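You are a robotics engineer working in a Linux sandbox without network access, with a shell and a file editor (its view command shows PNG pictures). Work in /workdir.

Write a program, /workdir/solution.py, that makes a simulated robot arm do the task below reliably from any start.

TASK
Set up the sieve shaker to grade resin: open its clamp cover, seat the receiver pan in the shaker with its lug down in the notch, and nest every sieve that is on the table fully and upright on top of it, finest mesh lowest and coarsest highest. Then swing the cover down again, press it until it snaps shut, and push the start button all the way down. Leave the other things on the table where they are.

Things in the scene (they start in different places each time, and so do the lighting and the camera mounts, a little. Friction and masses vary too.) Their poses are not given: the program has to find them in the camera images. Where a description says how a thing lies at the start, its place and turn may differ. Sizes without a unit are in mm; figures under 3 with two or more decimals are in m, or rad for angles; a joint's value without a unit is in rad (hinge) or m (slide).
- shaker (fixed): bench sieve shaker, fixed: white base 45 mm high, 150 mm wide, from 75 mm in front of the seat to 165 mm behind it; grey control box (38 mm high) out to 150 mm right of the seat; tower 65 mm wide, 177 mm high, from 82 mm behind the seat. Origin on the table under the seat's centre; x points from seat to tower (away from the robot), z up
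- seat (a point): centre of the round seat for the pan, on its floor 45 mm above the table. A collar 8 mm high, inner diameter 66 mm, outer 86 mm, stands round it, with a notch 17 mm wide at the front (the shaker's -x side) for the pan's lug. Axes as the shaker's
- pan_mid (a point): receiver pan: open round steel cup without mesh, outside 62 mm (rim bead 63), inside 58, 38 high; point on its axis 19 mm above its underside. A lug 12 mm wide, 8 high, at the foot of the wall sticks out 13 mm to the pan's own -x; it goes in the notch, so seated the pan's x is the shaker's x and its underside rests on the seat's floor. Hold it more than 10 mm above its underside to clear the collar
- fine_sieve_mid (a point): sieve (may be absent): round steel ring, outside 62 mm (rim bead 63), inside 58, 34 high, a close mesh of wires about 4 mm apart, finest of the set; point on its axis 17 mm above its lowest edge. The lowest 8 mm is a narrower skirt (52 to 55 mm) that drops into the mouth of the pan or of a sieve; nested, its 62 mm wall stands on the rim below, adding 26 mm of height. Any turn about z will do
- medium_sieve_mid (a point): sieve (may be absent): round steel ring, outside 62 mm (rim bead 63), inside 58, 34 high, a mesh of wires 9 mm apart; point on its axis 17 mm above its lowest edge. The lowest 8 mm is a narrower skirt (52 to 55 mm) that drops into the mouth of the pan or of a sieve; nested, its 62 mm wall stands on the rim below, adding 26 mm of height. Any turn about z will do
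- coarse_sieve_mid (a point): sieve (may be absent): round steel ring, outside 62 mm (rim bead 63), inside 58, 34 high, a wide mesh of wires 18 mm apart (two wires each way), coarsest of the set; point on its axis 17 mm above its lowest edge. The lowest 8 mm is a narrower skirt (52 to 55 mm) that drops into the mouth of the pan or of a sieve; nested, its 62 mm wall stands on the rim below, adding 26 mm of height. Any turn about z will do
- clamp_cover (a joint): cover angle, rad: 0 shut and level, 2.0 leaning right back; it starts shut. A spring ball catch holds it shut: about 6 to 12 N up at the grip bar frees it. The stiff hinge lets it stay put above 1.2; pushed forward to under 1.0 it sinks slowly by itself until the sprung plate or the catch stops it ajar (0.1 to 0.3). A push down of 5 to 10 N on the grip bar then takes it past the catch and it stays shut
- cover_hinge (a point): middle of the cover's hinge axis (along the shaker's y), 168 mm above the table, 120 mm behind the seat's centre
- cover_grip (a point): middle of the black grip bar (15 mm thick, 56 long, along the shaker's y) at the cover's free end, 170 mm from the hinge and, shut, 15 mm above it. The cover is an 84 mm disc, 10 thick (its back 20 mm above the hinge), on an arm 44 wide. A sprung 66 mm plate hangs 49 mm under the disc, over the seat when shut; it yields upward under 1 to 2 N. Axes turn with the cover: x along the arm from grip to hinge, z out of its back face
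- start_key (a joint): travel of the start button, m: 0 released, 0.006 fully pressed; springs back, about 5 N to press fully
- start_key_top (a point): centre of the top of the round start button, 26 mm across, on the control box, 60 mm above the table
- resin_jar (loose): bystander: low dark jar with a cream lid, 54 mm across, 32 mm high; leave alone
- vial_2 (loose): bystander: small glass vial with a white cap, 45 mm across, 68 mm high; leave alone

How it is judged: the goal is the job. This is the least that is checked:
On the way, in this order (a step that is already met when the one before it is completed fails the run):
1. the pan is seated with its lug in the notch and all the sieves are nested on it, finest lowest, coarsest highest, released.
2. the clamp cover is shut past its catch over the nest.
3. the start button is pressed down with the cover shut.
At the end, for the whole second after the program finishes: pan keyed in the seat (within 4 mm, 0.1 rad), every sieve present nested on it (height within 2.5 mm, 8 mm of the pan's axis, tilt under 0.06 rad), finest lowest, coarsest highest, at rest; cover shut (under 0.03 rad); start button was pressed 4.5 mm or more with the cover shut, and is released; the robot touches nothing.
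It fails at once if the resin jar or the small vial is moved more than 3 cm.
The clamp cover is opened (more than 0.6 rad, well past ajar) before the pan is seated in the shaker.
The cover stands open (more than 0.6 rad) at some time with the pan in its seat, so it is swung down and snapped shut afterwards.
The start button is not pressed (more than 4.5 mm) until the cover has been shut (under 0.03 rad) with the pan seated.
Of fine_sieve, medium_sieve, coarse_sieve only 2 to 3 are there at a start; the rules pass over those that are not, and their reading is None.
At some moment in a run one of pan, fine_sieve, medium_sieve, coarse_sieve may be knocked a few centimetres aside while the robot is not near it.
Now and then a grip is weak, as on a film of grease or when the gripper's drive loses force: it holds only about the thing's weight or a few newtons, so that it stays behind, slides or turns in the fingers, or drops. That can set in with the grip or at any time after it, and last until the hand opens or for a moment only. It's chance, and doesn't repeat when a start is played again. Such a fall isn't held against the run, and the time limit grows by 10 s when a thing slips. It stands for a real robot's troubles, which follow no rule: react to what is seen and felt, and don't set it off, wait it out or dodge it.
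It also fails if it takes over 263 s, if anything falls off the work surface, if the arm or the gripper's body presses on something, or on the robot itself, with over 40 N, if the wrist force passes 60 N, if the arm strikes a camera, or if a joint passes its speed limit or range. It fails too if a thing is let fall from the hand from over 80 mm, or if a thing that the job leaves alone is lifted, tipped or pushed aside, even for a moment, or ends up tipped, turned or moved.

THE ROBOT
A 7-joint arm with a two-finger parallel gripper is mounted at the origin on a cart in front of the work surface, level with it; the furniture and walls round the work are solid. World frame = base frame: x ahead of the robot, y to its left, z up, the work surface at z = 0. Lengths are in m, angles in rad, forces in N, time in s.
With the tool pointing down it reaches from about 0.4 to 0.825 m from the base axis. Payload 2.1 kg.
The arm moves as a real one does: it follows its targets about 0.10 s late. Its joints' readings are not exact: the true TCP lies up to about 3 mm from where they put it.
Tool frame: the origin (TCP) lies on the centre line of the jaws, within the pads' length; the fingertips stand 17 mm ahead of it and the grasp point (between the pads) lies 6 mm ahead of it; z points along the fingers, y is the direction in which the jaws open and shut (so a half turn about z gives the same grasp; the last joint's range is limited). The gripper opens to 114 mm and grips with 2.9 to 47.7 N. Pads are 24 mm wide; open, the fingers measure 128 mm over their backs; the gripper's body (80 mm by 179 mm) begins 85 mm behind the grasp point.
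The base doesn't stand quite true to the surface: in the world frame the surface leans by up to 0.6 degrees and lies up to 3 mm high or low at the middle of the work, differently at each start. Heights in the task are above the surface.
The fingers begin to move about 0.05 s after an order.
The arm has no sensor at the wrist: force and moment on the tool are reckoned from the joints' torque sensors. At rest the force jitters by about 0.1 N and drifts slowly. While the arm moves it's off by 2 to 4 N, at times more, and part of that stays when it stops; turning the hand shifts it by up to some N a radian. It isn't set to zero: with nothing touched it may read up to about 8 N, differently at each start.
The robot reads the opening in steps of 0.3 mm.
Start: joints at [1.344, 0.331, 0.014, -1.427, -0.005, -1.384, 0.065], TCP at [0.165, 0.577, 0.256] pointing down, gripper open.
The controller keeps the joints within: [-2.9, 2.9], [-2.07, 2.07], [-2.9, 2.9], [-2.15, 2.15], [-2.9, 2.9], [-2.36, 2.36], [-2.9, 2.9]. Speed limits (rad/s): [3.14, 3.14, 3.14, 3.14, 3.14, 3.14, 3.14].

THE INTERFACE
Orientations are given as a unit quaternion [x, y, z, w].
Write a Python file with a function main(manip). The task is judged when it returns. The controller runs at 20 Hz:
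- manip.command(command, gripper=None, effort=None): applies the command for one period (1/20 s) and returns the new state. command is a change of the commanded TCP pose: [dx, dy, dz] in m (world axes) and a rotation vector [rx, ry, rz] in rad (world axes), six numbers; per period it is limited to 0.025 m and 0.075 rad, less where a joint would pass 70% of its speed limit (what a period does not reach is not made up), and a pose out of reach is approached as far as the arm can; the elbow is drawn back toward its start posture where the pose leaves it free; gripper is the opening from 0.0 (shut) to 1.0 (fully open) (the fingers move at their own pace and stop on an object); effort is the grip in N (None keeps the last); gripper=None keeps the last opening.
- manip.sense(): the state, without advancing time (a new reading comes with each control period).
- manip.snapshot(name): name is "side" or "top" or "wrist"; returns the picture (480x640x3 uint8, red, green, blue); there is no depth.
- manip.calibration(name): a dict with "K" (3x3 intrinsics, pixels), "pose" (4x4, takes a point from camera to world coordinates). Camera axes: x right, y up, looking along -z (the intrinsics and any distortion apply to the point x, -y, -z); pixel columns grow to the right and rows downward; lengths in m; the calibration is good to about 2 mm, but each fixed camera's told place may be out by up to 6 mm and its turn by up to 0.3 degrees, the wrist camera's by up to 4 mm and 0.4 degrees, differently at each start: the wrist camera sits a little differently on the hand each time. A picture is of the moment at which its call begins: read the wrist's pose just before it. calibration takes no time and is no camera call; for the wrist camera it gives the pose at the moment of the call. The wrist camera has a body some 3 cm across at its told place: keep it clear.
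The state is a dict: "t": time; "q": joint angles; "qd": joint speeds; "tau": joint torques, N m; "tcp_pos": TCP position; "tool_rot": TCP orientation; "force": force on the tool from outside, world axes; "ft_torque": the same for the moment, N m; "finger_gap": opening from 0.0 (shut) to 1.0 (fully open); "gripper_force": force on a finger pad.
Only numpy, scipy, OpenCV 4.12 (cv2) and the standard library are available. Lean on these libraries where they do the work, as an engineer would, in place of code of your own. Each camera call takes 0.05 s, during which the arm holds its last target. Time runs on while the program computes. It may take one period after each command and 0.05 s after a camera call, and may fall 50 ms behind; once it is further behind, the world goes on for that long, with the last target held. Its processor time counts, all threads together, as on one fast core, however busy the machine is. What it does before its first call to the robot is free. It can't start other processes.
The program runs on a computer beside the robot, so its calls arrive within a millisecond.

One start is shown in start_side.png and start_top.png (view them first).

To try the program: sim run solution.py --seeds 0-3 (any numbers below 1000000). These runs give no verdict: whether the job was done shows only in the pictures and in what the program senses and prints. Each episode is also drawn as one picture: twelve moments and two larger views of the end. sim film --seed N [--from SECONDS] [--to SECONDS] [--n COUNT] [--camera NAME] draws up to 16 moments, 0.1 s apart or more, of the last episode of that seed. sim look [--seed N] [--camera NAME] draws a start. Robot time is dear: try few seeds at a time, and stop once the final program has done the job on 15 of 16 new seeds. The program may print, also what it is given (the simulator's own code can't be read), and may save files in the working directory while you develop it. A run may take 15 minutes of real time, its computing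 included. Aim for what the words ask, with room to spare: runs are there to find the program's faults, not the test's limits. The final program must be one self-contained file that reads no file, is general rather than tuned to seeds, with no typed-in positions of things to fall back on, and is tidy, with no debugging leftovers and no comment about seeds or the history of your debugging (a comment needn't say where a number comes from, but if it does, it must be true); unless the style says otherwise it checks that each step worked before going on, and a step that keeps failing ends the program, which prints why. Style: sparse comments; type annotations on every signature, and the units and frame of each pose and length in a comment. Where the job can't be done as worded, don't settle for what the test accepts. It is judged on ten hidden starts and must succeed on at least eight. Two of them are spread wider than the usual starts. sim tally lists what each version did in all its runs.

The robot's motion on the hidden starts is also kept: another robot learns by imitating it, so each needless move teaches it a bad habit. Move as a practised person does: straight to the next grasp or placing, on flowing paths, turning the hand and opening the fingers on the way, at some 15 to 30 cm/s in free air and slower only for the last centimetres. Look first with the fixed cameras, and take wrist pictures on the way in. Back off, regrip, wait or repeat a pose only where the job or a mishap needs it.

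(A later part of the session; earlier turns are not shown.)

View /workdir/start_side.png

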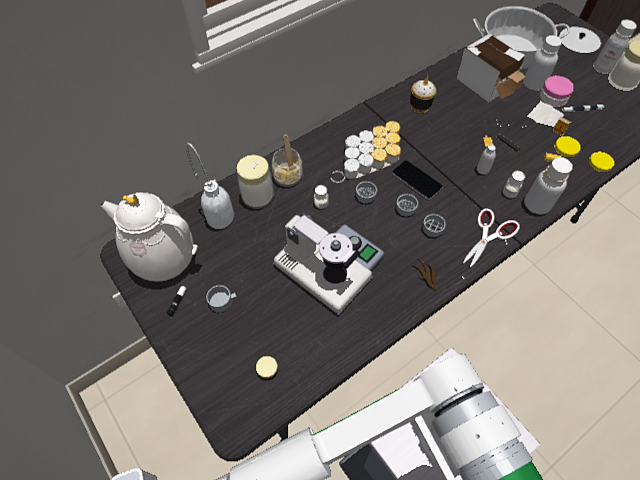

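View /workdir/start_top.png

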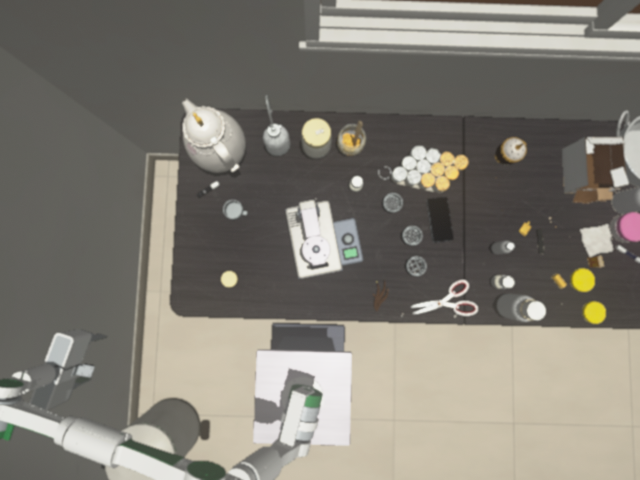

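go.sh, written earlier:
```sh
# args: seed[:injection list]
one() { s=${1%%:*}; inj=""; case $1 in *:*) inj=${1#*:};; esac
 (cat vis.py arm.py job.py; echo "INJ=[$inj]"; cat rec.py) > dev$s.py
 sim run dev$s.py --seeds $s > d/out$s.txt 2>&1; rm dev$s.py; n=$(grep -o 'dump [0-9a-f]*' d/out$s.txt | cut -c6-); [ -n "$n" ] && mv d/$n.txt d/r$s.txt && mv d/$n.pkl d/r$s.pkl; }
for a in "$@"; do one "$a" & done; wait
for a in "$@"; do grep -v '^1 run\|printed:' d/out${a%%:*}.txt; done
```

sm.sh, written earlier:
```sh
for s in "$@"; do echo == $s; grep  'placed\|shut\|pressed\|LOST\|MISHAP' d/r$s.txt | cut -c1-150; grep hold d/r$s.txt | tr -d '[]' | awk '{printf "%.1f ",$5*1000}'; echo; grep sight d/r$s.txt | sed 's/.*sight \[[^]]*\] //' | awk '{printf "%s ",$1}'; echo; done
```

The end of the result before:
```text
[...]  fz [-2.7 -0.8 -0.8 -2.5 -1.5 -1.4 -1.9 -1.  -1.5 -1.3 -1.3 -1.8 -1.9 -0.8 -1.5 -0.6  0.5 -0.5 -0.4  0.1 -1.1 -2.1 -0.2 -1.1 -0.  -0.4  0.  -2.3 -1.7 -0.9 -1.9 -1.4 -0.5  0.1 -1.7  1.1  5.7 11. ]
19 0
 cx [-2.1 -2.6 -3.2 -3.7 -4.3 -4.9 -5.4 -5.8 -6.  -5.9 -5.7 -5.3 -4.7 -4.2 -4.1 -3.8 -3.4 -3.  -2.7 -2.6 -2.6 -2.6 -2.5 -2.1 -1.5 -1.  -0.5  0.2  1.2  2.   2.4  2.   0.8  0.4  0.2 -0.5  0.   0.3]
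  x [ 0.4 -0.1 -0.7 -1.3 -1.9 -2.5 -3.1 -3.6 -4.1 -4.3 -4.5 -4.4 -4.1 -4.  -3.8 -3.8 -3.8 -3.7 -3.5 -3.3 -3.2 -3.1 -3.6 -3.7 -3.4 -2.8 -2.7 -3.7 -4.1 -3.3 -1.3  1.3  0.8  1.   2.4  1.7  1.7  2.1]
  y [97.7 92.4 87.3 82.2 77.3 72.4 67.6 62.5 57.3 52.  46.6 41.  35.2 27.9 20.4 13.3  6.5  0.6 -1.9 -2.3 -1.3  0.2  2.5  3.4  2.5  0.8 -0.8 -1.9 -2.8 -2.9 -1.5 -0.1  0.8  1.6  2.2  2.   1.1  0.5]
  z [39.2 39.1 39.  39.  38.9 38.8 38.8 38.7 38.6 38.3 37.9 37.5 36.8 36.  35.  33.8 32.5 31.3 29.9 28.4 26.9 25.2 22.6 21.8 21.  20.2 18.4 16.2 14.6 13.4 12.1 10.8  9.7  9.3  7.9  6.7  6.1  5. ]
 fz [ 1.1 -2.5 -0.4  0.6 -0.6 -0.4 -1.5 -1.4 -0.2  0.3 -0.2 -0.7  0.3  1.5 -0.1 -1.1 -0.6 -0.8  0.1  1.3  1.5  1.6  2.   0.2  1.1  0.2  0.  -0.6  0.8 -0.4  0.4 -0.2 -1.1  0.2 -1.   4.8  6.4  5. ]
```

```bash
cd /workdir && wc -l vis.py arm.py job.py rec.py && cat arm.py && cat go.sh sm.sh
```

```bash
cd /workdir && cat job.py
```

```bash
cd /workdir && cat vis.py; cat rec.py
```

```text
  567 vis.py
  252 arm.py
  522 job.py
   33 rec.py
 1374 total
# ---------------------------------------------------------------- the ring in the hand

def hand_frame(pose: Array) -> Array:
    """4x4 world transform (m) of a hand pose, with z up along the wrist."""
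    return frame(pose[:3], Rotation.from_euler("ZY", [pose[3], -pose[4]]))


def backed_off(pose: Array, distance: float) -> Array:
    """Hand poses drawn back along the fingers by distance (m)."""
    yaw, tilt = pose[..., 3], pose[..., 4]
    back = [-np.sin(tilt) * np.cos(yaw), -np.sin(tilt) * np.sin(yaw), np.cos(tilt), 0 * yaw, 0 * yaw]
    return pose + distance * np.stack(back, -1)


FLIP = frame((0, 0, 0), Rotation.from_rotvec([np.pi, 0.0, 0.0]))  # between the tool and hand frames


def held_frame(hold: Array, kind: str) -> Array:
    """Ring to hand frame (m). hold: the mouth's centre (m, hand frame) and the ring's turn about the jaws' axis."""
    return frame(hold[:3], Rotation.from_rotvec([0.0, hold[3], 0.0])) @ frame(-height_of(kind) * UP)


def measure_hold(view: View, hold: Array, kind: str) -> Array | None:
    """How the ring sits in the hand (see held_frame), starting from hold; None if it is not seen."""
    view = view.unmasked

    def place(guess: Array) -> Array:
        return view.tool @ FLIP @ held_frame(guess, kind)

    outline = ring_outline(view, place(hold), kind, "hand")

    def fit(guess: Array) -> tuple[Array, float]:
        return fit_outline(view, outline, place, guess, (0.003, 0.003, 0.004, 0.05), (3, 2, 1.5))

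    def sought(guess: Array) -> Array:
        return guess + np.r_[seek_outline(view, outline, place(guess), 0.008) @ (view.tool @ FLIP)[:3, :3], 0.0]

    fits = [fit(hold)]
    if fits[0][1] < 0.85:
        fits.append(fit(sought(hold)))
    if max(share for _, share in fits) < 0.75:
        fits += [fit(sought(hold + [0.012 * np.sin(turn), 0, -drop, turn]))
                 for drop in (0.005, 0.013) for turn in (-0.3, 0.0, 0.3)]
    best, share = max(fits, key=lambda entry: entry[1])
    dbg('hold', best, round(share, 2), len(fits))
    return best if share > 0.65 else None


def ring_cover(view: View, hold: Array, kind: str) -> Array:
    """The pixels that the carried ring hides."""
    points = np.vstack([circle((0, 0, z), RIM_OUT + 0.001, 24)[:, :3] for z in (0.0, height_of(kind))])
    hull = cv2.convexHull(view.project(apply(view.tool @ FLIP @ held_frame(hold, kind), points)).round().astype(np.int32))
    return cv2.fillConvexPoly(np.zeros(view.shade.shape, np.uint8), hull, 1) > 0


def measure_seat(view: View, shaker: Array, hold: Array) -> Array | None:
    """The shaker's [x, y, z, yaw] in the world (m, rad) from the arc of the collar that shows past the carried pan."""
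    hidden = np.where(ring_cover(view, hold, "pan"), np.nan, view.shade)
    arc = circle(SEAT + 0.008 * UP, 0.033, 120, True)[np.r_[0:30, 91:120]]
    for windows in ((9, 6), (4, 3, 2)):
        seen = arc[np.isfinite(view.at(apply(level(shaker), arc[:, :3]), hidden))]
        if len(seen) < 12:
            return None
        shaker, share = fit_outline(view.unmasked, seen, level, shaker, (0.003, 0.003, 0.00005, 0.0001), windows)
        dbg('   seatarc', len(seen), shaker, share)
    return shaker if share > 0.7 else None


# ---------------------------------------------------------------- moving

PERIOD = 0.05  # s
FAST, NEAR, SLOW = 0.27, 0.14, 0.02  # m/s: in free air, close to things, into contact
BLUR_LAG = 0.008  # s by which motion blur makes a wrist picture trail the hand
TURN = 1.3  # rad/s
GRIP, TIGHT = 20.0, 45.0  # N
WRIST_RANGE = 2.68  # rad the hand may turn from facing away from the base

# Points of the hand (m, hand frame)
BODY = np.array([[x, y, z] for z in (0.079, 0.12, 0.16) for x in (-0.04, 0.0, 0.04)
                 for y in np.linspace(-0.09, 0.09, 7 if x else 2)]
                + [[0.093, 0.0, 0.163], [0.075, 0.02, 0.163], [0.075, -0.02, 0.163], [0.075, 0.0, 0.145]])
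FINGERS = np.array([[x, side * y, 0.0] for x in (-0.014, 0.0, 0.014) for y in (0.045, 0.051, 0.057) for side in (-1, 1)])
# Parts of the shaker as boxes, lowest and highest corner (m, shaker frame)
UPRIGHTS = np.array([[[0.082, -0.042, 0.0], [0.150, 0.042, 0.180]],  # tower
                     [[0.067, -0.012, 0.155], [0.082, 0.012, 0.178]],  # catch
                     [[0.110, -0.042, 0.170], [0.215, 0.042, 0.330]]])  # open cover
LOW_PARTS = np.array([[[-0.075, -0.075, 0.0], [0.165, 0.075, 0.045]],  # base
                      [[-0.062, -0.150, 0.0], [0.090, -0.075, 0.038]],  # control box
                      [BUTTON - [0.015, 0.015, 0.02], BUTTON + [0.015, 0.015, 0.0]]])


def hand_points(poses: Array, points: Array) -> Array:
    """World positions (m) of points of the hand (m, hand frame) at each hand pose."""
    return points @ Rotation.from_euler("ZY", poses[:, 3:] * [1, -1]).as_matrix().transpose(0, 2, 1) + poses[:, None, :3]


def clearance(poses: Array, shaker: Array, boxes: Array = UPRIGHTS) -> Array:
    """Distance (m) from the hand at each hand pose to boxes (m, shaker frame)."""
    points = hand_points(poses, np.vstack([BODY, FINGERS[np.abs(FINGERS[:, 1]) == 0.051] - TIP * UP]))
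    points = apply(np.linalg.inv(level(shaker)), points)[:, :, None]
    return np.linalg.norm(points - np.clip(points, boxes[:, 0], boxes[:, 1]), axis=-1).min((1, 2))


def timed(poses: Array, speed: float) -> Array:
    """One hand pose per period along the line through poses, after the first, at speed (m/s) or less."""
    steps = np.diff(poses, axis=0)
    lasts = np.maximum(np.linalg.norm(steps[:, :3], axis=1) / speed, np.linalg.norm(steps[:, 3:], axis=1) / TURN)
    times = np.r_[0.0, np.cumsum(lasts + 1e-9)]
    ticks = np.linspace(0, times[-1], int(np.ceil(times[-1] / PERIOD)) + 1)[1:]
    return np.stack([np.interp(ticks, times, column) for column in poses.T], 1)


class Arm:
    """Follows reference hand poses through a moving average, which rounds corners and eases starts and stops."""

    SMOOTH = 6  # periods

    def __init__(self, manip: Any) -> None:
        self.manip = manip
        self.state = manip.sense()
        self.sent = frame(self.state["tcp_pos"], Rotation.from_quat(self.state["tool_rot"]))  # tool to world, m
        self.ref = np.r_[self.state["tcp_pos"], np.arctan2(self.sent[1, 0], self.sent[0, 0]), 0.0]
        self.recent = deque([self.ref] * self.SMOOTH, maxlen=self.SMOOTH)
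        self.targets = deque([self.ref] * 4, maxlen=4)
        self.trim = np.zeros(6)  # world shift (m) and rotation vector that cancel the steady tracking error
        self.nudge = np.zeros(3)  # m, world
        self.doubt = 0.004 ** 2  # variance of the trim, m^2
        self.gap, self.effort = JAW_SPAN, GRIP
        self.forces = deque([np.array(self.state["force"])], maxlen=4)
        self.zero = np.zeros(3)
        self.velocity = np.zeros(3)  # of the TCP, m/s, world
        self.carried: float | None = None  # width (m) of what the fingers should be holding

    @property
    def position(self) -> Array:
        """The measured TCP (m, world)."""
        return np.array(self.state["tcp_pos"])

    @property
    def opening(self) -> float:
        """m between the pads."""
        return self.state["finger_gap"] * JAW_SPAN

    @property
    def force(self) -> Array:
        """Force on the hand since tare (N, world)."""
        return self.forces[-1] - self.zero

    def tare(self) -> None:
        self.zero = np.mean(self.forces, 0)

    def step(self, ref: Array, free: bool = True, steady: bool = False) -> None:
        """One period toward the hand pose ref.

        free is False where contact may deflect the arm; steady counters the sideways drift of sticking joints."""
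        self.ref = np.array(ref)
        self.recent.append(self.ref)
        self.targets.append(np.mean(self.recent, 0))
        tool = hand_frame(self.targets[-1]) @ FLIP
        stray = (self.targets[-3][:3] - self.position) * [1, 1, 0] if steady else np.zeros(3)
        self.nudge += 0.5 * (np.clip(0.7 * stray, -0.002, 0.002) - self.nudge)
        tool[:3, 3] += self.trim[:3] + self.nudge
        tool[:3, :3] = Rotation.from_rotvec(self.trim[3:]).as_matrix() @ tool[:3, :3]
        turn = Rotation.from_matrix(tool[:3, :3] @ self.sent[:3, :3].T).as_rotvec()
        before, since = self.position, self.state["t"]
        self.state = self.manip.command(np.r_[tool[:3, 3] - self.sent[:3, 3], turn], self.gap / JAW_SPAN, self.effort)
        self.velocity = (self.position - before) / max(self.state["t"] - since, PERIOD)
        self.sent = tool
        self.forces.append(np.array(self.state["force"]))
        if free:
            self.update_trim()
        if self.carried and self.opening < self.carried - 0.008:
            self.carried = None
            raise Mishap("it slipped out of the fingers")

    def update_trim(self) -> None:
        due = hand_frame(0.7 * self.targets[-3] + 0.3 * self.targets[-2]) @ FLIP  # the arm runs that late
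        turn = Rotation.from_matrix(due[:3, :3]) * Rotation.from_quat(self.state["tool_rot"]).inv()
        pace = np.linalg.norm((self.targets[-1] - self.targets[0]) * [1, 1, 1, 0.2, 0.2]) / (3 * PERIOD)
        error = np.r_[due[:3, 3] - self.position, turn.as_rotvec()]
        lost = np.linalg.norm(error * [1, 1, 1, 0.2, 0.2, 0.2]) > 0.006 + 0.1 * pace  # a limit swallowed part of a command
        self.doubt = 0.004 ** 2 if lost else self.doubt + 0.00002 ** 2
        gain = min(0.12, self.doubt / (self.doubt + (0.003 + 0.06 * pace) ** 2))
        self.doubt *= 1 - gain
        self.trim = np.clip(self.trim + gain * error, -np.repeat([0.04, 0.2], 3), np.repeat([0.04, 0.2], 3))
        if lost: dbg('LOST', error)

    def follow(self, path: Array, steady: bool = False) -> None:
        for ref in path:
            self.step(ref, steady=steady)

    def line_to(self, pose: Array, speed: float) -> Array:
        return timed(np.array([self.ref, pose]), speed)

    def move(self, pose: Array, speed: float) -> None:
        self.follow(self.line_to(pose, speed), speed < 0.05)

    def rest(self, periods: int, free: bool = True) -> None:
        for _ in range(periods):
            self.step(self.ref, free)

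    def halt(self, pose: Array) -> None:
        """Drop what is left of the motion and aim at this hand pose."""
        self.ref = np.array(pose)
        self.recent.extend([self.ref] * self.SMOOTH)

    def look(self, camera: str = "wrist") -> View:
        state, calibration = self.manip.sense(), self.manip.calibration(camera)
        image = self.manip.snapshot(camera)
        self.targets.extend([self.targets[-1]] * max(1, round((self.manip.sense()["t"] - state["t"]) / PERIOD)))
        if camera != "wrist":
            return View(image, calibration)
        behind = frame(-BLUR_LAG * self.velocity)
        return View(image, {**calibration, "pose": behind @ calibration["pose"]},
                    {**state, "tcp_pos": apply(behind, state["tcp_pos"])})

    def press(self, floor: float, limit: float, speed: float = SLOW) -> bool:
        """Go straight down until limit (N) is felt or the TCP is at floor (m, world z); tells which."""
        while self.targets[-2][2] > floor + 1e-4:
            free = self.force[2] < 3
            self.step(np.r_[self.ref[:2], max(self.ref[2] - speed * PERIOD, floor), self.ref[3:]], free, free)
            if self.force[2] > limit:
                self.halt(np.r_[self.ref[:2], self.position[2], self.ref[3:]])
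                return True
        return False

    def grip(self, width: float, give: Array = np.zeros(3)) -> None:
        """Shut the fingers on something of this width (m), yielding along give (unit vector, world) to centre on it."""
        self.tare()
        self.gap, self.effort = 0.0, GRIP
        for _ in range(30):
            pull = self.force @ give
            if abs(pull) > 4:
                self.halt(self.targets[-1] + np.r_[np.clip(0.0001 * (pull - 4 * np.sign(pull)), -0.001, 0.001) * give, 0, 0])
            self.step(self.ref, self.opening > width + 0.012)
            if self.opening < width - 0.008:
                raise Mishap("the fingers shut on nothing")
            if self.opening < width + 0.003 and self.state["gripper_force"] > 0.7 * GRIP and abs(pull) < 7:
                self.carried = width
                return
        raise Mishap("the grip is weak" if self.opening < width + 0.003 else "the fingers did not shut")

    def release(self, gap: float) -> None:
        """Open to gap (m) and wait until the pads are clear."""
        clear = min(gap - 0.002, self.opening + 0.008)
        self.gap, self.effort, self.carried = gap, GRIP, None
        for _ in range(20):
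            self.step(self.ref, False)
            if self.opening > clear:
                break


# args: seed[:injection list]
one() { s=${1%%:*}; inj=""; case $1 in *:*) inj=${1#*:};; esac
 (cat vis.py arm.py job.py; echo "INJ=[$inj]"; cat rec.py) > dev$s.py
 sim run dev$s.py --seeds $s > d/out$s.txt 2>&1; rm dev$s.py; n=$(grep -o 'dump [0-9a-f]*' d/out$s.txt | cut -c6-); [ -n "$n" ] && mv d/$n.txt d/r$s.txt && mv d/$n.pkl d/r$s.pkl; }
for a in "$@"; do one "$a" & done; wait
for a in "$@"; do grep -v '^1 run\|printed:' d/out${a%%:*}.txt; done
for s in "$@"; do echo == $s; grep  'placed\|shut\|pressed\|LOST\|MISHAP' d/r$s.txt | cut -c1-150; grep hold d/r$s.txt | tr -d '[]' | awk '{printf "%.1f ",$5*1000}'; echo; grep sight d/r$s.txt | sed 's/.*sight \[[^]]*\] //' | awk '{printf "%s ",$1}'; echo; done
```

```text
# ---------------------------------------------------------------- the job

BAR_LENGTH, RING_WIDTH = 0.056, 0.0625  # m between the pads
BAR_GAP, RING_GAP = 0.080, 0.082  # m, opening on the way in
OPEN_ANGLE, OPEN_TILT = 1.92, 0.35  # rad: the open cover, and the hand's lean there, which saves reach
GRIP_HEIGHT = 0.034  # m, TCP above a ring's underside
LIFT = 0.085  # m, a carried ring's underside above the table
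MAX_TWIST = 0.5  # rad the hand may be turned from the shaker's x when it seats the pan
TRIES = 5


class Job:
    def __init__(self, manip: Any) -> None:
        self.arm = Arm(manip)
        self.top, self.side = self.arm.look("top"), self.arm.look("side")
        self.shaker = find_shaker(self.top, self.side)  # [x, y, z, yaw], m and rad, world
        self.cover = self.shaker  # the same, as the cover shows it
        self.rings = find_rings(self.top, self.side)  # not yet in the shaker
        self.clutter = Clutter(self.top, self.side, self.shaker)
        self.stack: list[Ring] = []  # in the shaker, lowest first
        self.nest_yaw: float | None = None  # hand yaw at which the stack's top was measured; camera errors cancel there
        self.hold = np.zeros(4)  # how the carried ring sits in the hand, see held_frame
        self.bar_pose = np.zeros(5)  # hand pose at which the open cover was let go
        dbg('shaker', self.shaker, [(r.kind, r.position, round(r.yaw,2)) for r in self.rings])

    def run(self) -> None:
        self.open_cover()
        self.build_stack()
        self.shut_cover()
        self.press_start()

    def pose_at(self, point: Sequence[float], turn: float = 0.0, tilt: float = 0.0) -> Array:
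        """Hand pose with the TCP at point (m, shaker frame), turned from the shaker's x."""
        return np.r_[apply(level(self.shaker), point), self.shaker[3] + turn, tilt]

    def in_shaker(self, point: Array) -> Array:
        """A world point in the shaker frame (m)."""
        return apply(np.linalg.inv(level(self.shaker)), point)

    def outward(self, poses: Array) -> Array:
        """For hand poses, the unit change that leads level and straight away from the tower."""
        away = (poses - self.pose_at((0.15, 0, 0))) * [1, 1, 0, 0, 0]
        return away / (np.linalg.norm(away, axis=-1, keepdims=True) + 1e-9)

    def made_clear(self, pose: Array) -> Array:
        """The hand pose, moved out if it is too near the tower or the open cover."""
        poses = pose + np.arange(0, 0.2, 0.005)[:, None] * self.outward(pose)
        return poses[(clearance(poses, self.shaker) > 0.012).argmax()]

    def route(self, end: Array) -> Array:
        """Path to the hand pose end, turning on the way and bent round the tower and the open cover."""
        corners = np.array([self.arm.ref, end])
        length = np.linalg.norm(end[:3] - self.arm.ref[:3])
        if self.arm.ref[2] > 0.33 > end[2]:  # from above the cover: get past it before sinking
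            way = (end - corners[0]) * [1, 1, 0, 1, 1]
            corners = np.insert(corners, 1, corners[0] + way * 0.13 / max(np.hypot(*way[:2]), 0.16), 0)
        poses = np.vstack([corners[0], timed(corners, FAST)])
        first, last = clearance(poses[[0, -1]], self.shaker)
        done = np.linspace(0, length, len(poses))
        wanted = np.minimum(0.02, np.minimum(first + 0.15 * done, last + 0.15 * done[::-1]) - 0.003)
        away, push = self.outward(poses), np.zeros(len(poses))
        for _ in range(15):
            short = wanted - clearance(poses + push[:, None] * away, self.shaker)
            if short.max() <= 0:
                break
            push += np.where(short > 0, short + 0.002, 0.0)
        eased = ndimage.uniform_filter1d(ndimage.maximum_filter1d(push, 9), 9)
        push = np.maximum(push, np.minimum(eased, np.minimum(done, done[::-1])))
        if push.max() > 0: dbg('push', push.max())
        return timed(poses + push[:, None] * away, FAST)

    # ---- the cover

    def bar_at(self, angle: float) -> Array:
        """Hand pose that holds the bar by its ends with the cover at angle."""
        point = apply(level(self.cover) @ swung(angle), BAR - [0.002, 0, 0])
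        return backed_off(np.r_[point, self.cover[3], OPEN_TILT * angle / OPEN_ANGLE], 0.006)

    def sight_cover(self, reach: float) -> bool:
        fitted = refine(self.arm.look(), COVER_OUTLINE, self.shaker, reach, (0.005, 0.005, 0.005, 0.02))
        dbg('cover', fitted)
        if fitted is not None:
            self.shaker = self.cover = fitted
        return fitted is not None

    def swing(self, grasp: Array, start: float, end: float) -> None:
        """Grip the bar at the hand pose grasp and turn the cover, yielding to all but the force along its arc."""
        arm = self.arm
        arm.move(grasp, 0.1)
        arm.rest(4)
        arm.grip(BAR_LENGTH, heading(self.cover[3] + np.pi / 2))
        if start == 0.0 and end > start:
            self.sight_cover(0.004)  # the hand is still, so this picture is the sharpest
        offset = arm.ref - self.bar_at(start)
        angle, way = start, np.sign(end - start)
        while way * (end - angle) > 1e-6:
            rate = min(1.15, 0.25 + 4 * max(angle, 0.0))  # rad/s, slow at the catch
            angle += way * min(rate * PERIOD, abs(end - angle))
            reached = angle - way * 0.2 * rate
            along = (self.bar_at(reached + 0.01) - self.bar_at(reached))[:3]
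            strain = arm.force - along * (arm.force @ along) / (along @ along)
            offset[:3] += 0.00008 * strain * max(0.0, 1 - 6 / (np.linalg.norm(strain) + 1e-9))
            arm.step(self.bar_at(angle) + offset, False)
            dbg('  sw', round(angle, 2), round(arm.opening, 4), arm.force, offset[:3] * 1e3)
            if np.linalg.norm(arm.force) > 35:
                raise Mishap("the cover is blocked")

    def regain_cover(self, mishap: Mishap) -> float:
        """Let go, watch from above until the cover is at rest and go back above its bar; returns its angle."""
        arm = self.arm
        print(f"Cover: {mishap}")
        arm.halt(arm.targets[-2])
        arm.release(JAW_SPAN)
        arm.move(backed_off(arm.ref, 0.04), NEAR)
        ahead = max(self.in_shaker(arm.ref[:3])[0] - 0.06, 0.02)
        arm.move(self.pose_at((ahead, 0, 0.38), tilt=0.15), FAST)
        before = None
        for _ in range(30):
            arm.rest(8)
            angle = cover_angle(arm.look(), self.cover)
            dbg('angle', angle)
            if angle is not None and before is not None and abs(angle - before) < 0.015:
                arm.gap = BAR_GAP
                arm.move(backed_off(self.bar_at(angle), 0.042), FAST)
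                return max(angle, 0.0)
            before = angle
        raise Failure("the cover cannot be made out")

    def open_cover(self) -> None:
        arm = self.arm
        arm.gap = BAR_GAP
        arm.move(self.pose_at((-0.08, 0.02, 0.275)), FAST)
        seen = self.sight_cover(0.025)
        arm.move(backed_off(self.bar_at(0), 0.04), 0.18)
        if not (self.sight_cover(0.006 if seen else 0.025) or seen):
            raise Failure("the cover is not where the fixed cameras put it")
        angle = 0.0
        for _ in range(TRIES):
            try:
                self.swing(self.bar_at(angle), angle, OPEN_ANGLE)
                arm.rest(5, False)
            except Mishap as mishap:
                angle = self.regain_cover(mishap)
                continue
            self.bar_pose = arm.ref
            arm.release(BAR_GAP)
            arm.move(backed_off(self.bar_pose, 0.042), 0.18)
            return
        raise Failure("the cover does not open")

    def shut_cover(self) -> None:
        arm = self.arm
        arm.gap = BAR_GAP
        angle, grasp = OPEN_ANGLE, self.bar_pose
        above = backed_off(grasp, 0.042)
        if np.hypot(*self.in_shaker(arm.ref[:3])[:2]) > 0.03:
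            arm.follow(self.route(self.pose_at((0, 0, 0.22))))
        arm.move(np.r_[self.pose_at((0.05, 0, 0))[:2], above[2] + 0.005, above[3], 0.2], FAST)
        arm.move(above, FAST)
        for _ in range(TRIES):
            try:
                self.swing(grasp, angle, min(angle, 0.04))
                arm.press(self.bar_at(0)[2] - 0.010, 18, 0.03)
                dbg('shut', arm.position - self.bar_at(0)[:3], arm.force)
                arm.release(BAR_GAP)
                left = cover_angle(arm.look(), self.cover)
                arm.move(backed_off(self.bar_at(0), 0.045), 0.18)
                if left is not None and left < 0.02:
                    return
                if left is None or left > 0.4:
                    raise Mishap("it is not shut")
                print("Cover: it stayed ajar")
                angle = left
            except Mishap as mishap:
                angle = self.regain_cover(mishap)
            grasp = self.bar_at(angle)
        raise Failure("the cover does not snap shut")

    # ---- the start button

    def press_start(self) -> None:
        """Press with the fingertips, the hand turned so that its body clears the cover."""
        arm = self.arm
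        arm.gap = 0.0
        arm.move(self.pose_at((-0.03, -0.10, 0.24), -0.9), FAST)
        arm.move(self.pose_at(BUTTON + [0, 0, 0.14], -np.pi / 2), FAST)
        for _ in range(TRIES):
            arm.move(self.pose_at(BUTTON + [0, 0, 0.07], -np.pi / 2), FAST)
            fitted = refine(arm.look(), BUTTON_OUTLINE, self.shaker, 0.007, (0.003, 0.003, 0.0002, 0.0001))
            dbg('button', None if fitted is None else (fitted - self.shaker) * 1e3)
            touch = np.r_[apply(level(self.shaker if fitted is None else fitted), BUTTON + TIP * UP), arm.ref[3:]]
            arm.move(backed_off(touch, 0.009), NEAR)
            arm.rest(2)
            arm.move(backed_off(touch, 0.006), SLOW)
            arm.tare()
            bottomed = arm.press(touch[2] - 0.016, 11)
            depth = touch[2] - arm.position[2]
            dbg('pressed', bottomed, depth, arm.force)
            arm.rest(2, False)
            arm.move(backed_off(touch, 0.04), NEAR)
            if bottomed and depth > 0.0:
                arm.rest(arm.SMOOTH)
                return
        raise Failure("the start button does not go down")

    # ---- pan and sieves

    def build_stack(self) -> None:
        tries = dict.fromkeys(KINDS, 0)
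        while self.rings:
            ring = self.next_ring()
            tries[ring.kind] += 1
            if tries[ring.kind] > TRIES:
                raise Failure(f"the {ring.kind} is still not in the shaker after {TRIES} tries")
            try:
                grasp = self.fetch(ring)
                if grasp is not None:
                    self.deliver(ring, grasp)
            except Mishap as mishap:
                print(f"{ring.kind.capitalize()}: {mishap}")
                dbg('MISHAP', mishap)
                self.regain_ring(ring)

    def next_ring(self) -> Ring:
        name_rings(self.rings, [kind for kind in KINDS if all(ring.kind != kind for ring in self.stack)])
        ring = min(self.rings, key=lambda ring: KINDS.index(ring.kind))
        if self.stack and KINDS.index(ring.kind) < KINDS.index(self.stack[-1].kind):
            raise Failure("a sieve on the table is finer than one already nested")
        return ring

    def nest_position(self) -> Array:
        """Where the next ring's underside belongs (m, world)."""
        if not self.stack:
            return apply(level(self.shaker), SEAT)
        return self.stack[-1].position + (height_of(self.stack[-1].kind) - SKIRT) * UP

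    def grasp_pose(self, ring: Ring, from_yaw: float) -> Array:
        """The hand pose for ring that has room and needs least turning, from from_yaw and on to the shaker."""
        radius, bearing = np.hypot(*ring.position[:2]), np.arctan2(ring.position[1], ring.position[0])
        yaws = np.tile(bearing + np.linspace(-WRIST_RANGE, WRIST_RANGE, 72), 2)
        dodge = np.repeat([0.0, 0.3], 72)  # a lean that takes the hand's body back from something tall
        facing_out = np.cos(yaws - bearing)
        lean = max(0.42 - radius - ring.position[2] / 2, 0.0) / 0.27  # too near the base to reach straight down
        tilts = np.clip(-lean * facing_out / np.maximum(facing_out ** 2, 0.25), -0.45, 0.45) if lean else dodge
        poses = np.c_[np.tile(ring.position + GRIP_HEIGHT * UP, (len(yaws), 1)), yaws, tilts]

        twist = wrap(yaws - ring.yaw) if ring.kind == "pan" and not ring.astray else np.zeros_like(yaws)
        to_yaw = self.shaker[3] + twist if self.nest_yaw is None else self.nest_yaw
        cost = np.abs(yaws - from_yaw) + np.abs(yaws - to_yaw) + 8 * dodge + 40 * lean * (1 - np.abs(facing_out))
        at_home = np.linalg.norm((ring.position - ring.home)[:2]) < 0.025
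        cost += np.where(np.abs(twist) < MAX_TWIST, 3 * twist ** 2, 1000.0 if at_home else 14.0)  # or regrip it there

        stack = [[-0.033, -0.033, 0.0], [0.033, 0.033, self.in_shaker(self.nest_position())[2] + SKIRT]]
        raised = backed_off(poses, LIFT)
        room = np.minimum(clearance(poses, self.shaker, np.vstack([UPRIGHTS, LOW_PARTS, [stack]])),
                          clearance(raised, self.shaker))
        cost += 100 * np.maximum(0.025 - room, 0) + 3000 * np.maximum(0.006 - room, 0)
        gaps = self.clutter.distance(np.hstack([hand_points(poses, BODY), hand_points(raised, BODY)]))
        cost += 250 * np.maximum(0.03 - gaps.min(1), 0) + 1.0 * (gaps < 0.008).sum(1)
        if not ring.astray:
            crowding = occupied(ring.view, hand_points(poses * [1, 1, 1, 1, 0], FINGERS - 0.004 * UP))
            cost += 6 * crowding.mean(1) + 30 * crowding[:, np.abs(FINGERS[:, 1]) < 0.055].mean(1)
        dbg('grasp', ring.kind, poses[cost.argmin()], round(cost.min(), 2), round(room[cost.argmin()],3), round(gaps.min(1)[cost.argmin()],3))
        return poses[cost.argmin()]

    def sight_ring(self, ring: Ring, reach: float) -> bool:
        """Update the rings within reach (m) of ring from a wrist picture; tells whether ring was seen well."""
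        view = self.arm.look()
        if ring.astray:
            position, _, share = fit_rim(view, ring.position, ring.kind, 4.0)
            ring.position = position if share > 0.7 else ring.position
            return True
        share = update_rings(view, self.rings, ring.position, reach).get(ring, 0.0)
        ring.position = np.r_[ring.position[:2], np.clip(ring.position[2], self.shaker[2] - 0.006, self.shaker[2] + 0.003)]
        if ring.kind != "pan" or not share:
            return share > SHARP
        yaw = measure_pan_yaw(view, ring.position)
        if yaw is not None:
            ring.yaw = yaw
        elif lug_evidence(view, ring.position)[np.abs(wrap(LUG_YAWS - ring.yaw)).argmin()] < 0.05:
            ring.yaw = float(np.arctan2(*(view.eye - ring.position)[1::-1]))  # not where it was, so behind the wall
        return yaw is not None and share > 0.6

    def fetch(self, ring: Ring) -> Array | None:
        """Grip ring and return the hand pose; None if it turns out that another comes first."""
        arm = self.arm
        arm.gap = RING_GAP
        # The pan is approached from high on its lug's side, where the wall does not hide the lug.
        back, height = (0.06, 0.18) if ring.kind == "pan" else (0.008, 0.14)
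        height = max(height + ring.position[2], self.nest_position()[2] + 0.045)

        def viewpoint() -> Array:
            return self.made_clear(backed_off(grasp, height - grasp[2]) - np.r_[back * heading(grasp[3]), 0, 0])

        grasp = self.grasp_pose(ring, arm.ref[3])
        arm.follow(self.route(viewpoint())[:-1])
        seen = self.sight_ring(ring, 0.11)
        for _ in range(3):
            if self.next_ring() is not ring:
                return None
            grasp = self.grasp_pose(ring, grasp[3])
            arm.follow(self.route(viewpoint()))
            arm.follow(arm.line_to(backed_off(grasp, 0.05), NEAR)[:6])
            before = np.r_[ring.position, ring.yaw]
            seen = self.sight_ring(ring, 0.03 if seen else 0.11)
            moved = np.linalg.norm((ring.position - before[:3])[:2]) > 0.015 or abs(wrap(ring.yaw - before[3])) > 0.12
            if seen and not moved and self.next_ring() is ring:
                break
        else:
            raise Mishap("it is not to be seen where it stood")
        grasp[:3] = ring.position + GRIP_HEIGHT * UP
        arm.move(backed_off(grasp, 0.045), 0.2)
        arm.move(backed_off(grasp, 0.03), NEAR)
        arm.tare()
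        for ref in [*arm.line_to(grasp, 0.1), *[grasp] * 4]:
            arm.step(ref)
            if arm.force[2] > 10:
                raise Mishap("a finger struck something")
        arm.grip(RING_WIDTH)
        return grasp

    def holding_at(self, ring: Ring, position: Array, yaw: float) -> Array:
        """Hand pose that holds the carried ring upright with its underside at position (m, world)."""
        pose = np.r_[0, 0, 0, yaw, np.clip(self.hold[3], -0.05, 0.5)]
        pose[:3] = position - (hand_frame(pose) @ held_frame(self.hold, ring.kind))[:3, 3]
        return pose

    def sight_hold(self, ring: Ring) -> View:
        """Update how ring sits in the hand and grip harder if it has moved; returns the picture."""
        view = self.arm.look()
        hold = measure_hold(view, self.hold, ring.kind)
        if hold is not None:
            if np.any(np.abs(hold - self.hold) > [0.007, 0.008, 0.007, 0.1]):
                self.arm.effort = TIGHT
            self.hold = hold
        return view

    def sight_stack(self, ring: Ring) -> Array | None:
        """Where a picture past the carried ring shows the stack's top ring (m, world); None if it is not there."""
        view = self.sight_hold(ring)
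        view.shade[ring_cover(view, self.hold, ring.kind)] = np.nan
        position, _, share = measure_rim(view, self.stack[-1].position, self.stack[-1].kind)
        return position if share > 0.55 and np.all(np.abs(position - self.stack[-1].position) < [0.009, 0.009, 0.014]) else None

    def deliver(self, ring: Ring, grasp: Array) -> None:
        """Carry the gripped ring to the shaker and leave it nested."""
        arm = self.arm
        self.hold = np.array([0.0, 0.0, height_of(ring.kind) - GRIP_HEIGHT, grasp[4]])
        lift = max(self.nest_position()[2] + 0.025 - ring.position[2], 0.04) if ring.astray else LIFT
        arm.move(backed_off(grasp, lift / np.cos(grasp[4])), 0.2)
        self.sight_hold(ring)
        if arm.effort == TIGHT and not ring.astray:
            raise Mishap("it slides in the fingers")
        twist = wrap(grasp[3] - ring.yaw)
        if not self.hold_will_do() or (ring.kind == "pan" and (ring.astray or abs(twist) > MAX_TWIST + 0.12)):
            ring.position = ring.home
            raise Mishap("it needs a second grip")
        if ring.kind == "pan":
            self.seat_pan(ring, self.shaker[3] + twist)
        else:
            self.nest_sieve(ring)

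    def hold_will_do(self) -> bool:
        """Whether the hand can hold the carried ring upright in the shaker without leaning into the cover."""
        return -0.13 < self.hold[3] < 0.38

    def over_nest(self, ring: Ring, yaw: float, offset: Sequence[float]) -> Array:
        """Hand pose that holds ring at offset (m, shaker frame) from its place in the shaker."""
        return self.holding_at(ring, self.nest_position() + level(self.shaker)[:3, :3] @ offset, yaw)

    def seat_pan(self, pan: Ring, yaw: float) -> None:
        arm = self.arm
        side = np.sign(self.in_shaker(pan.position)[1])
        arm.follow(self.route(self.over_nest(pan, yaw, (-0.015, 0.04 * side, 0.04))))
        shift = 0.0  # m along the shaker's x
        for turn in (0.0, 0.0, 0.06, -0.06, 0.12, -0.12):
            arm.move(self.over_nest(pan, yaw + turn, (-0.002, 0, 0.034)), NEAR)
            arm.move(self.over_nest(pan, yaw + turn, (-0.002, 0, 0.021)), 0.035)
            pitch = self.hold[3]
            fitted = measure_seat(self.sight_hold(pan), self.shaker, self.hold)
            if fitted is not None:
                self.shaker = fitted
            if not self.hold_will_do():
                break
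            if abs(self.hold[3] - pitch) > 0.025:  # the collar tipped it, so move away from that side
                shift += 0.001 * np.sign(self.hold[3] - pitch)
            if self.insert(pan, self.over_nest(pan, yaw + turn, (shift, 0, 0))):
                return
        pan.position = pan.home
        raise Mishap("it does not go into the seat")

    def nest_sieve(self, sieve: Ring) -> None:
        arm = self.arm
        side = np.sign(self.in_shaker(sieve.position)[1]) or 1.0
        measured = self.nest_yaw is not None
        yaw = self.nest_yaw if measured else self.shaker[3]
        arm.follow(self.route(self.over_nest(sieve, yaw, (-0.03, 0.065 * side, 0.028))))
        if measured:
            arm.follow(arm.line_to(self.over_nest(sieve, yaw, (0, 0, 0.022)), NEAR)[:3])
            measured = self.sight_stack(sieve) is not None
        for _ in range(3):
            if not measured:
                arm.move(self.over_nest(sieve, yaw, (-0.06, 0.05 * side, 0.028)), NEAR)
                arm.rest(arm.SMOOTH + 2)
                position = self.sight_stack(sieve)
                if position is None:
                    self.lose_nest(sieve)
                    return
                self.stack[-1].position = np.r_[position[:2], self.stack[-1].position[2]]
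            arm.move(self.over_nest(sieve, yaw, (0, 0, 0.022)), NEAR)
            arm.move(self.over_nest(sieve, yaw, (0, 0, 0.016)), 0.04)
            self.sight_hold(sieve)
            if not self.hold_will_do():
                break
            if self.insert(sieve, self.over_nest(sieve, yaw, (0, 0, 0))):
                return
            measured = False
        sieve.position = sieve.home
        raise Mishap("it does not nest")

    def insert(self, ring: Ring, seated: Array) -> bool:
        """Lower ring to the hand pose seated and let go. If it does not sit right, lift it out and return False."""
        arm = self.arm
        arm.move(np.r_[seated[:2], max(arm.ref[2] - 0.004, seated[2] + 0.01), seated[3:]], 0.03)
        arm.move(seated + [0, 0, 0.007, 0, 0], 0.03)
        arm.tare()
        arm.press(seated[2] - 0.005, 6)
        dbg('placed', (arm.position - seated[:3]) * 1e3, arm.force)
        if arm.position[2] < seated[2] + 0.004:
            arm.release(RING_GAP)
            if self.take_as_nested(ring, arm.look().unmasked, 0.65):
                self.nest_yaw = seated[3]
                arm.move(np.r_[arm.ref[:2], self.nest_position()[2] + 0.042, arm.ref[3:]], 0.18)
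                return True
            print(f"{ring.kind.capitalize()}: it does not sit right")
            arm.grip(RING_WIDTH)
        arm.move(seated + [0, 0, 0.028, 0, 0], 0.1)
        return False

    def lose_nest(self, ring: Ring) -> None:
        """The top of the stack has gone: put the carried ring back and start over with that one."""
        print("The stack is not as it was left")
        self.set_down(ring, ring.home)
        self.arm.move(backed_off(self.arm.ref, 0.16), FAST)
        lost = self.stack.pop()
        self.rings.append(lost)
        self.arm.follow(self.route(self.pose_at((-0.05, 0, 0.25))))
        self.regain_ring(lost)

    def take_as_nested(self, ring: Ring, view: View, least: float) -> bool:
        """Add ring to the stack if the picture shows that share of its rim, upright and in its place."""
        position, tilt, share = measure_rim(view, self.nest_position(), ring.kind)
        miss = position - self.nest_position()
        if share < least or tilt > 0.035 or not -0.0045 < miss[2] < 0.0035 or np.hypot(*miss[:2]) > 0.008:
            return False
        ring.position, ring.astray, self.nest_yaw = position, False, None
        self.rings.remove(ring)
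        self.stack.append(ring)
        return True

    def set_down(self, ring: Ring, spot: Array) -> None:
        """Stand the carried ring on the table at spot (m, world) and let go."""
        arm = self.arm
        yaw = arm.ref[3]
        if np.linalg.norm((spot - arm.ref[:3])[:2]) > 0.03:
            yaw = self.grasp_pose(Ring(spot, spot, {}, self.top), yaw)[3]
            above = self.holding_at(ring, spot + LIFT * UP, yaw)
            arm.move(np.r_[arm.ref[:2], max(arm.ref[2], above[2]), arm.ref[3:]], NEAR)
            arm.follow(self.route(np.r_[above[:2], max(arm.ref[2], above[2]), above[3:]]))
        arm.move(self.holding_at(ring, spot + 0.02 * UP, yaw), NEAR)
        arm.move(self.holding_at(ring, spot + 0.012 * UP, yaw), 0.04)
        arm.tare()
        arm.press(self.holding_at(ring, spot - 0.008 * UP, yaw)[2], 6, 0.03)
        arm.release(RING_GAP)
        ring.position, ring.astray = spot, False

    def regain_ring(self, ring: Ring) -> None:
        """After a mishap: empty the hand, then find where ring has got to."""
        arm = self.arm
        if arm.carried:
            try:
                self.set_down(ring, ring.position)
            except Mishap as mishap:
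                print(f"{ring.kind.capitalize()}: {mishap}")
        spot = arm.position * [1, 1, 0]
        arm.halt(arm.targets[-2])
        arm.release(RING_GAP)
        by_shaker = clearance(np.r_[spot + 0.05 * UP, 0, 0][None], self.shaker, LOW_PARTS)[0] < 0.08
        rim = self.nest_position()[2] + SKIRT if by_shaker else 0.0
        arm.move(np.r_[arm.ref[:2], max(arm.ref[2], rim + 0.09, 0.12), arm.ref[3:]], 0.2)
        ring.position = spot

        def plausible(position: Array) -> bool:
            """Whether a ring could lie there (m, world): on the base, the control box or the stack, not in them."""
            x, y, z = self.in_shaker(position)
            if np.hypot(x, y) < 0.02:
                return position[2] > self.nest_position()[2] - 0.002
            return -0.09 < x < 0.18 and -0.165 < y < 0.09 and z > (0.04 if y > -0.075 else 0.033)

        for rise, reach in ((0.0, 0.11), (0.06, 0.2), (0.12, 0.35)):
            if rise:
                behind = spot - 0.6 * rise * heading(arm.ref[3])
                arm.follow(self.route(self.made_clear(np.r_[behind[:2], max(rim, 0.1) + 0.06 + rise, arm.ref[3], 0.0])))
            arm.rest(arm.SMOOTH + 2)
            view = arm.look()
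            if by_shaker and self.take_as_nested(ring, view, 0.85):
                return
            if update_rings(view, self.rings, spot, reach).get(ring, 0.0) > SHARP:
                return
            if by_shaker and rise:
                position = find_astray(view, spot, ring.kind, np.arange(self.shaker[2] + 0.038, rim + 0.016, 0.009), plausible)
                if position is not None:
                    ring.position, ring.astray = position, True
                    return
        raise Failure(f"the {ring.kind} is not to be found standing upright")


def main(manip: Any) -> None:
    try:
        Job(manip).run()
    except Failure as failure:
        print(f"Stopped: {failure}")
```

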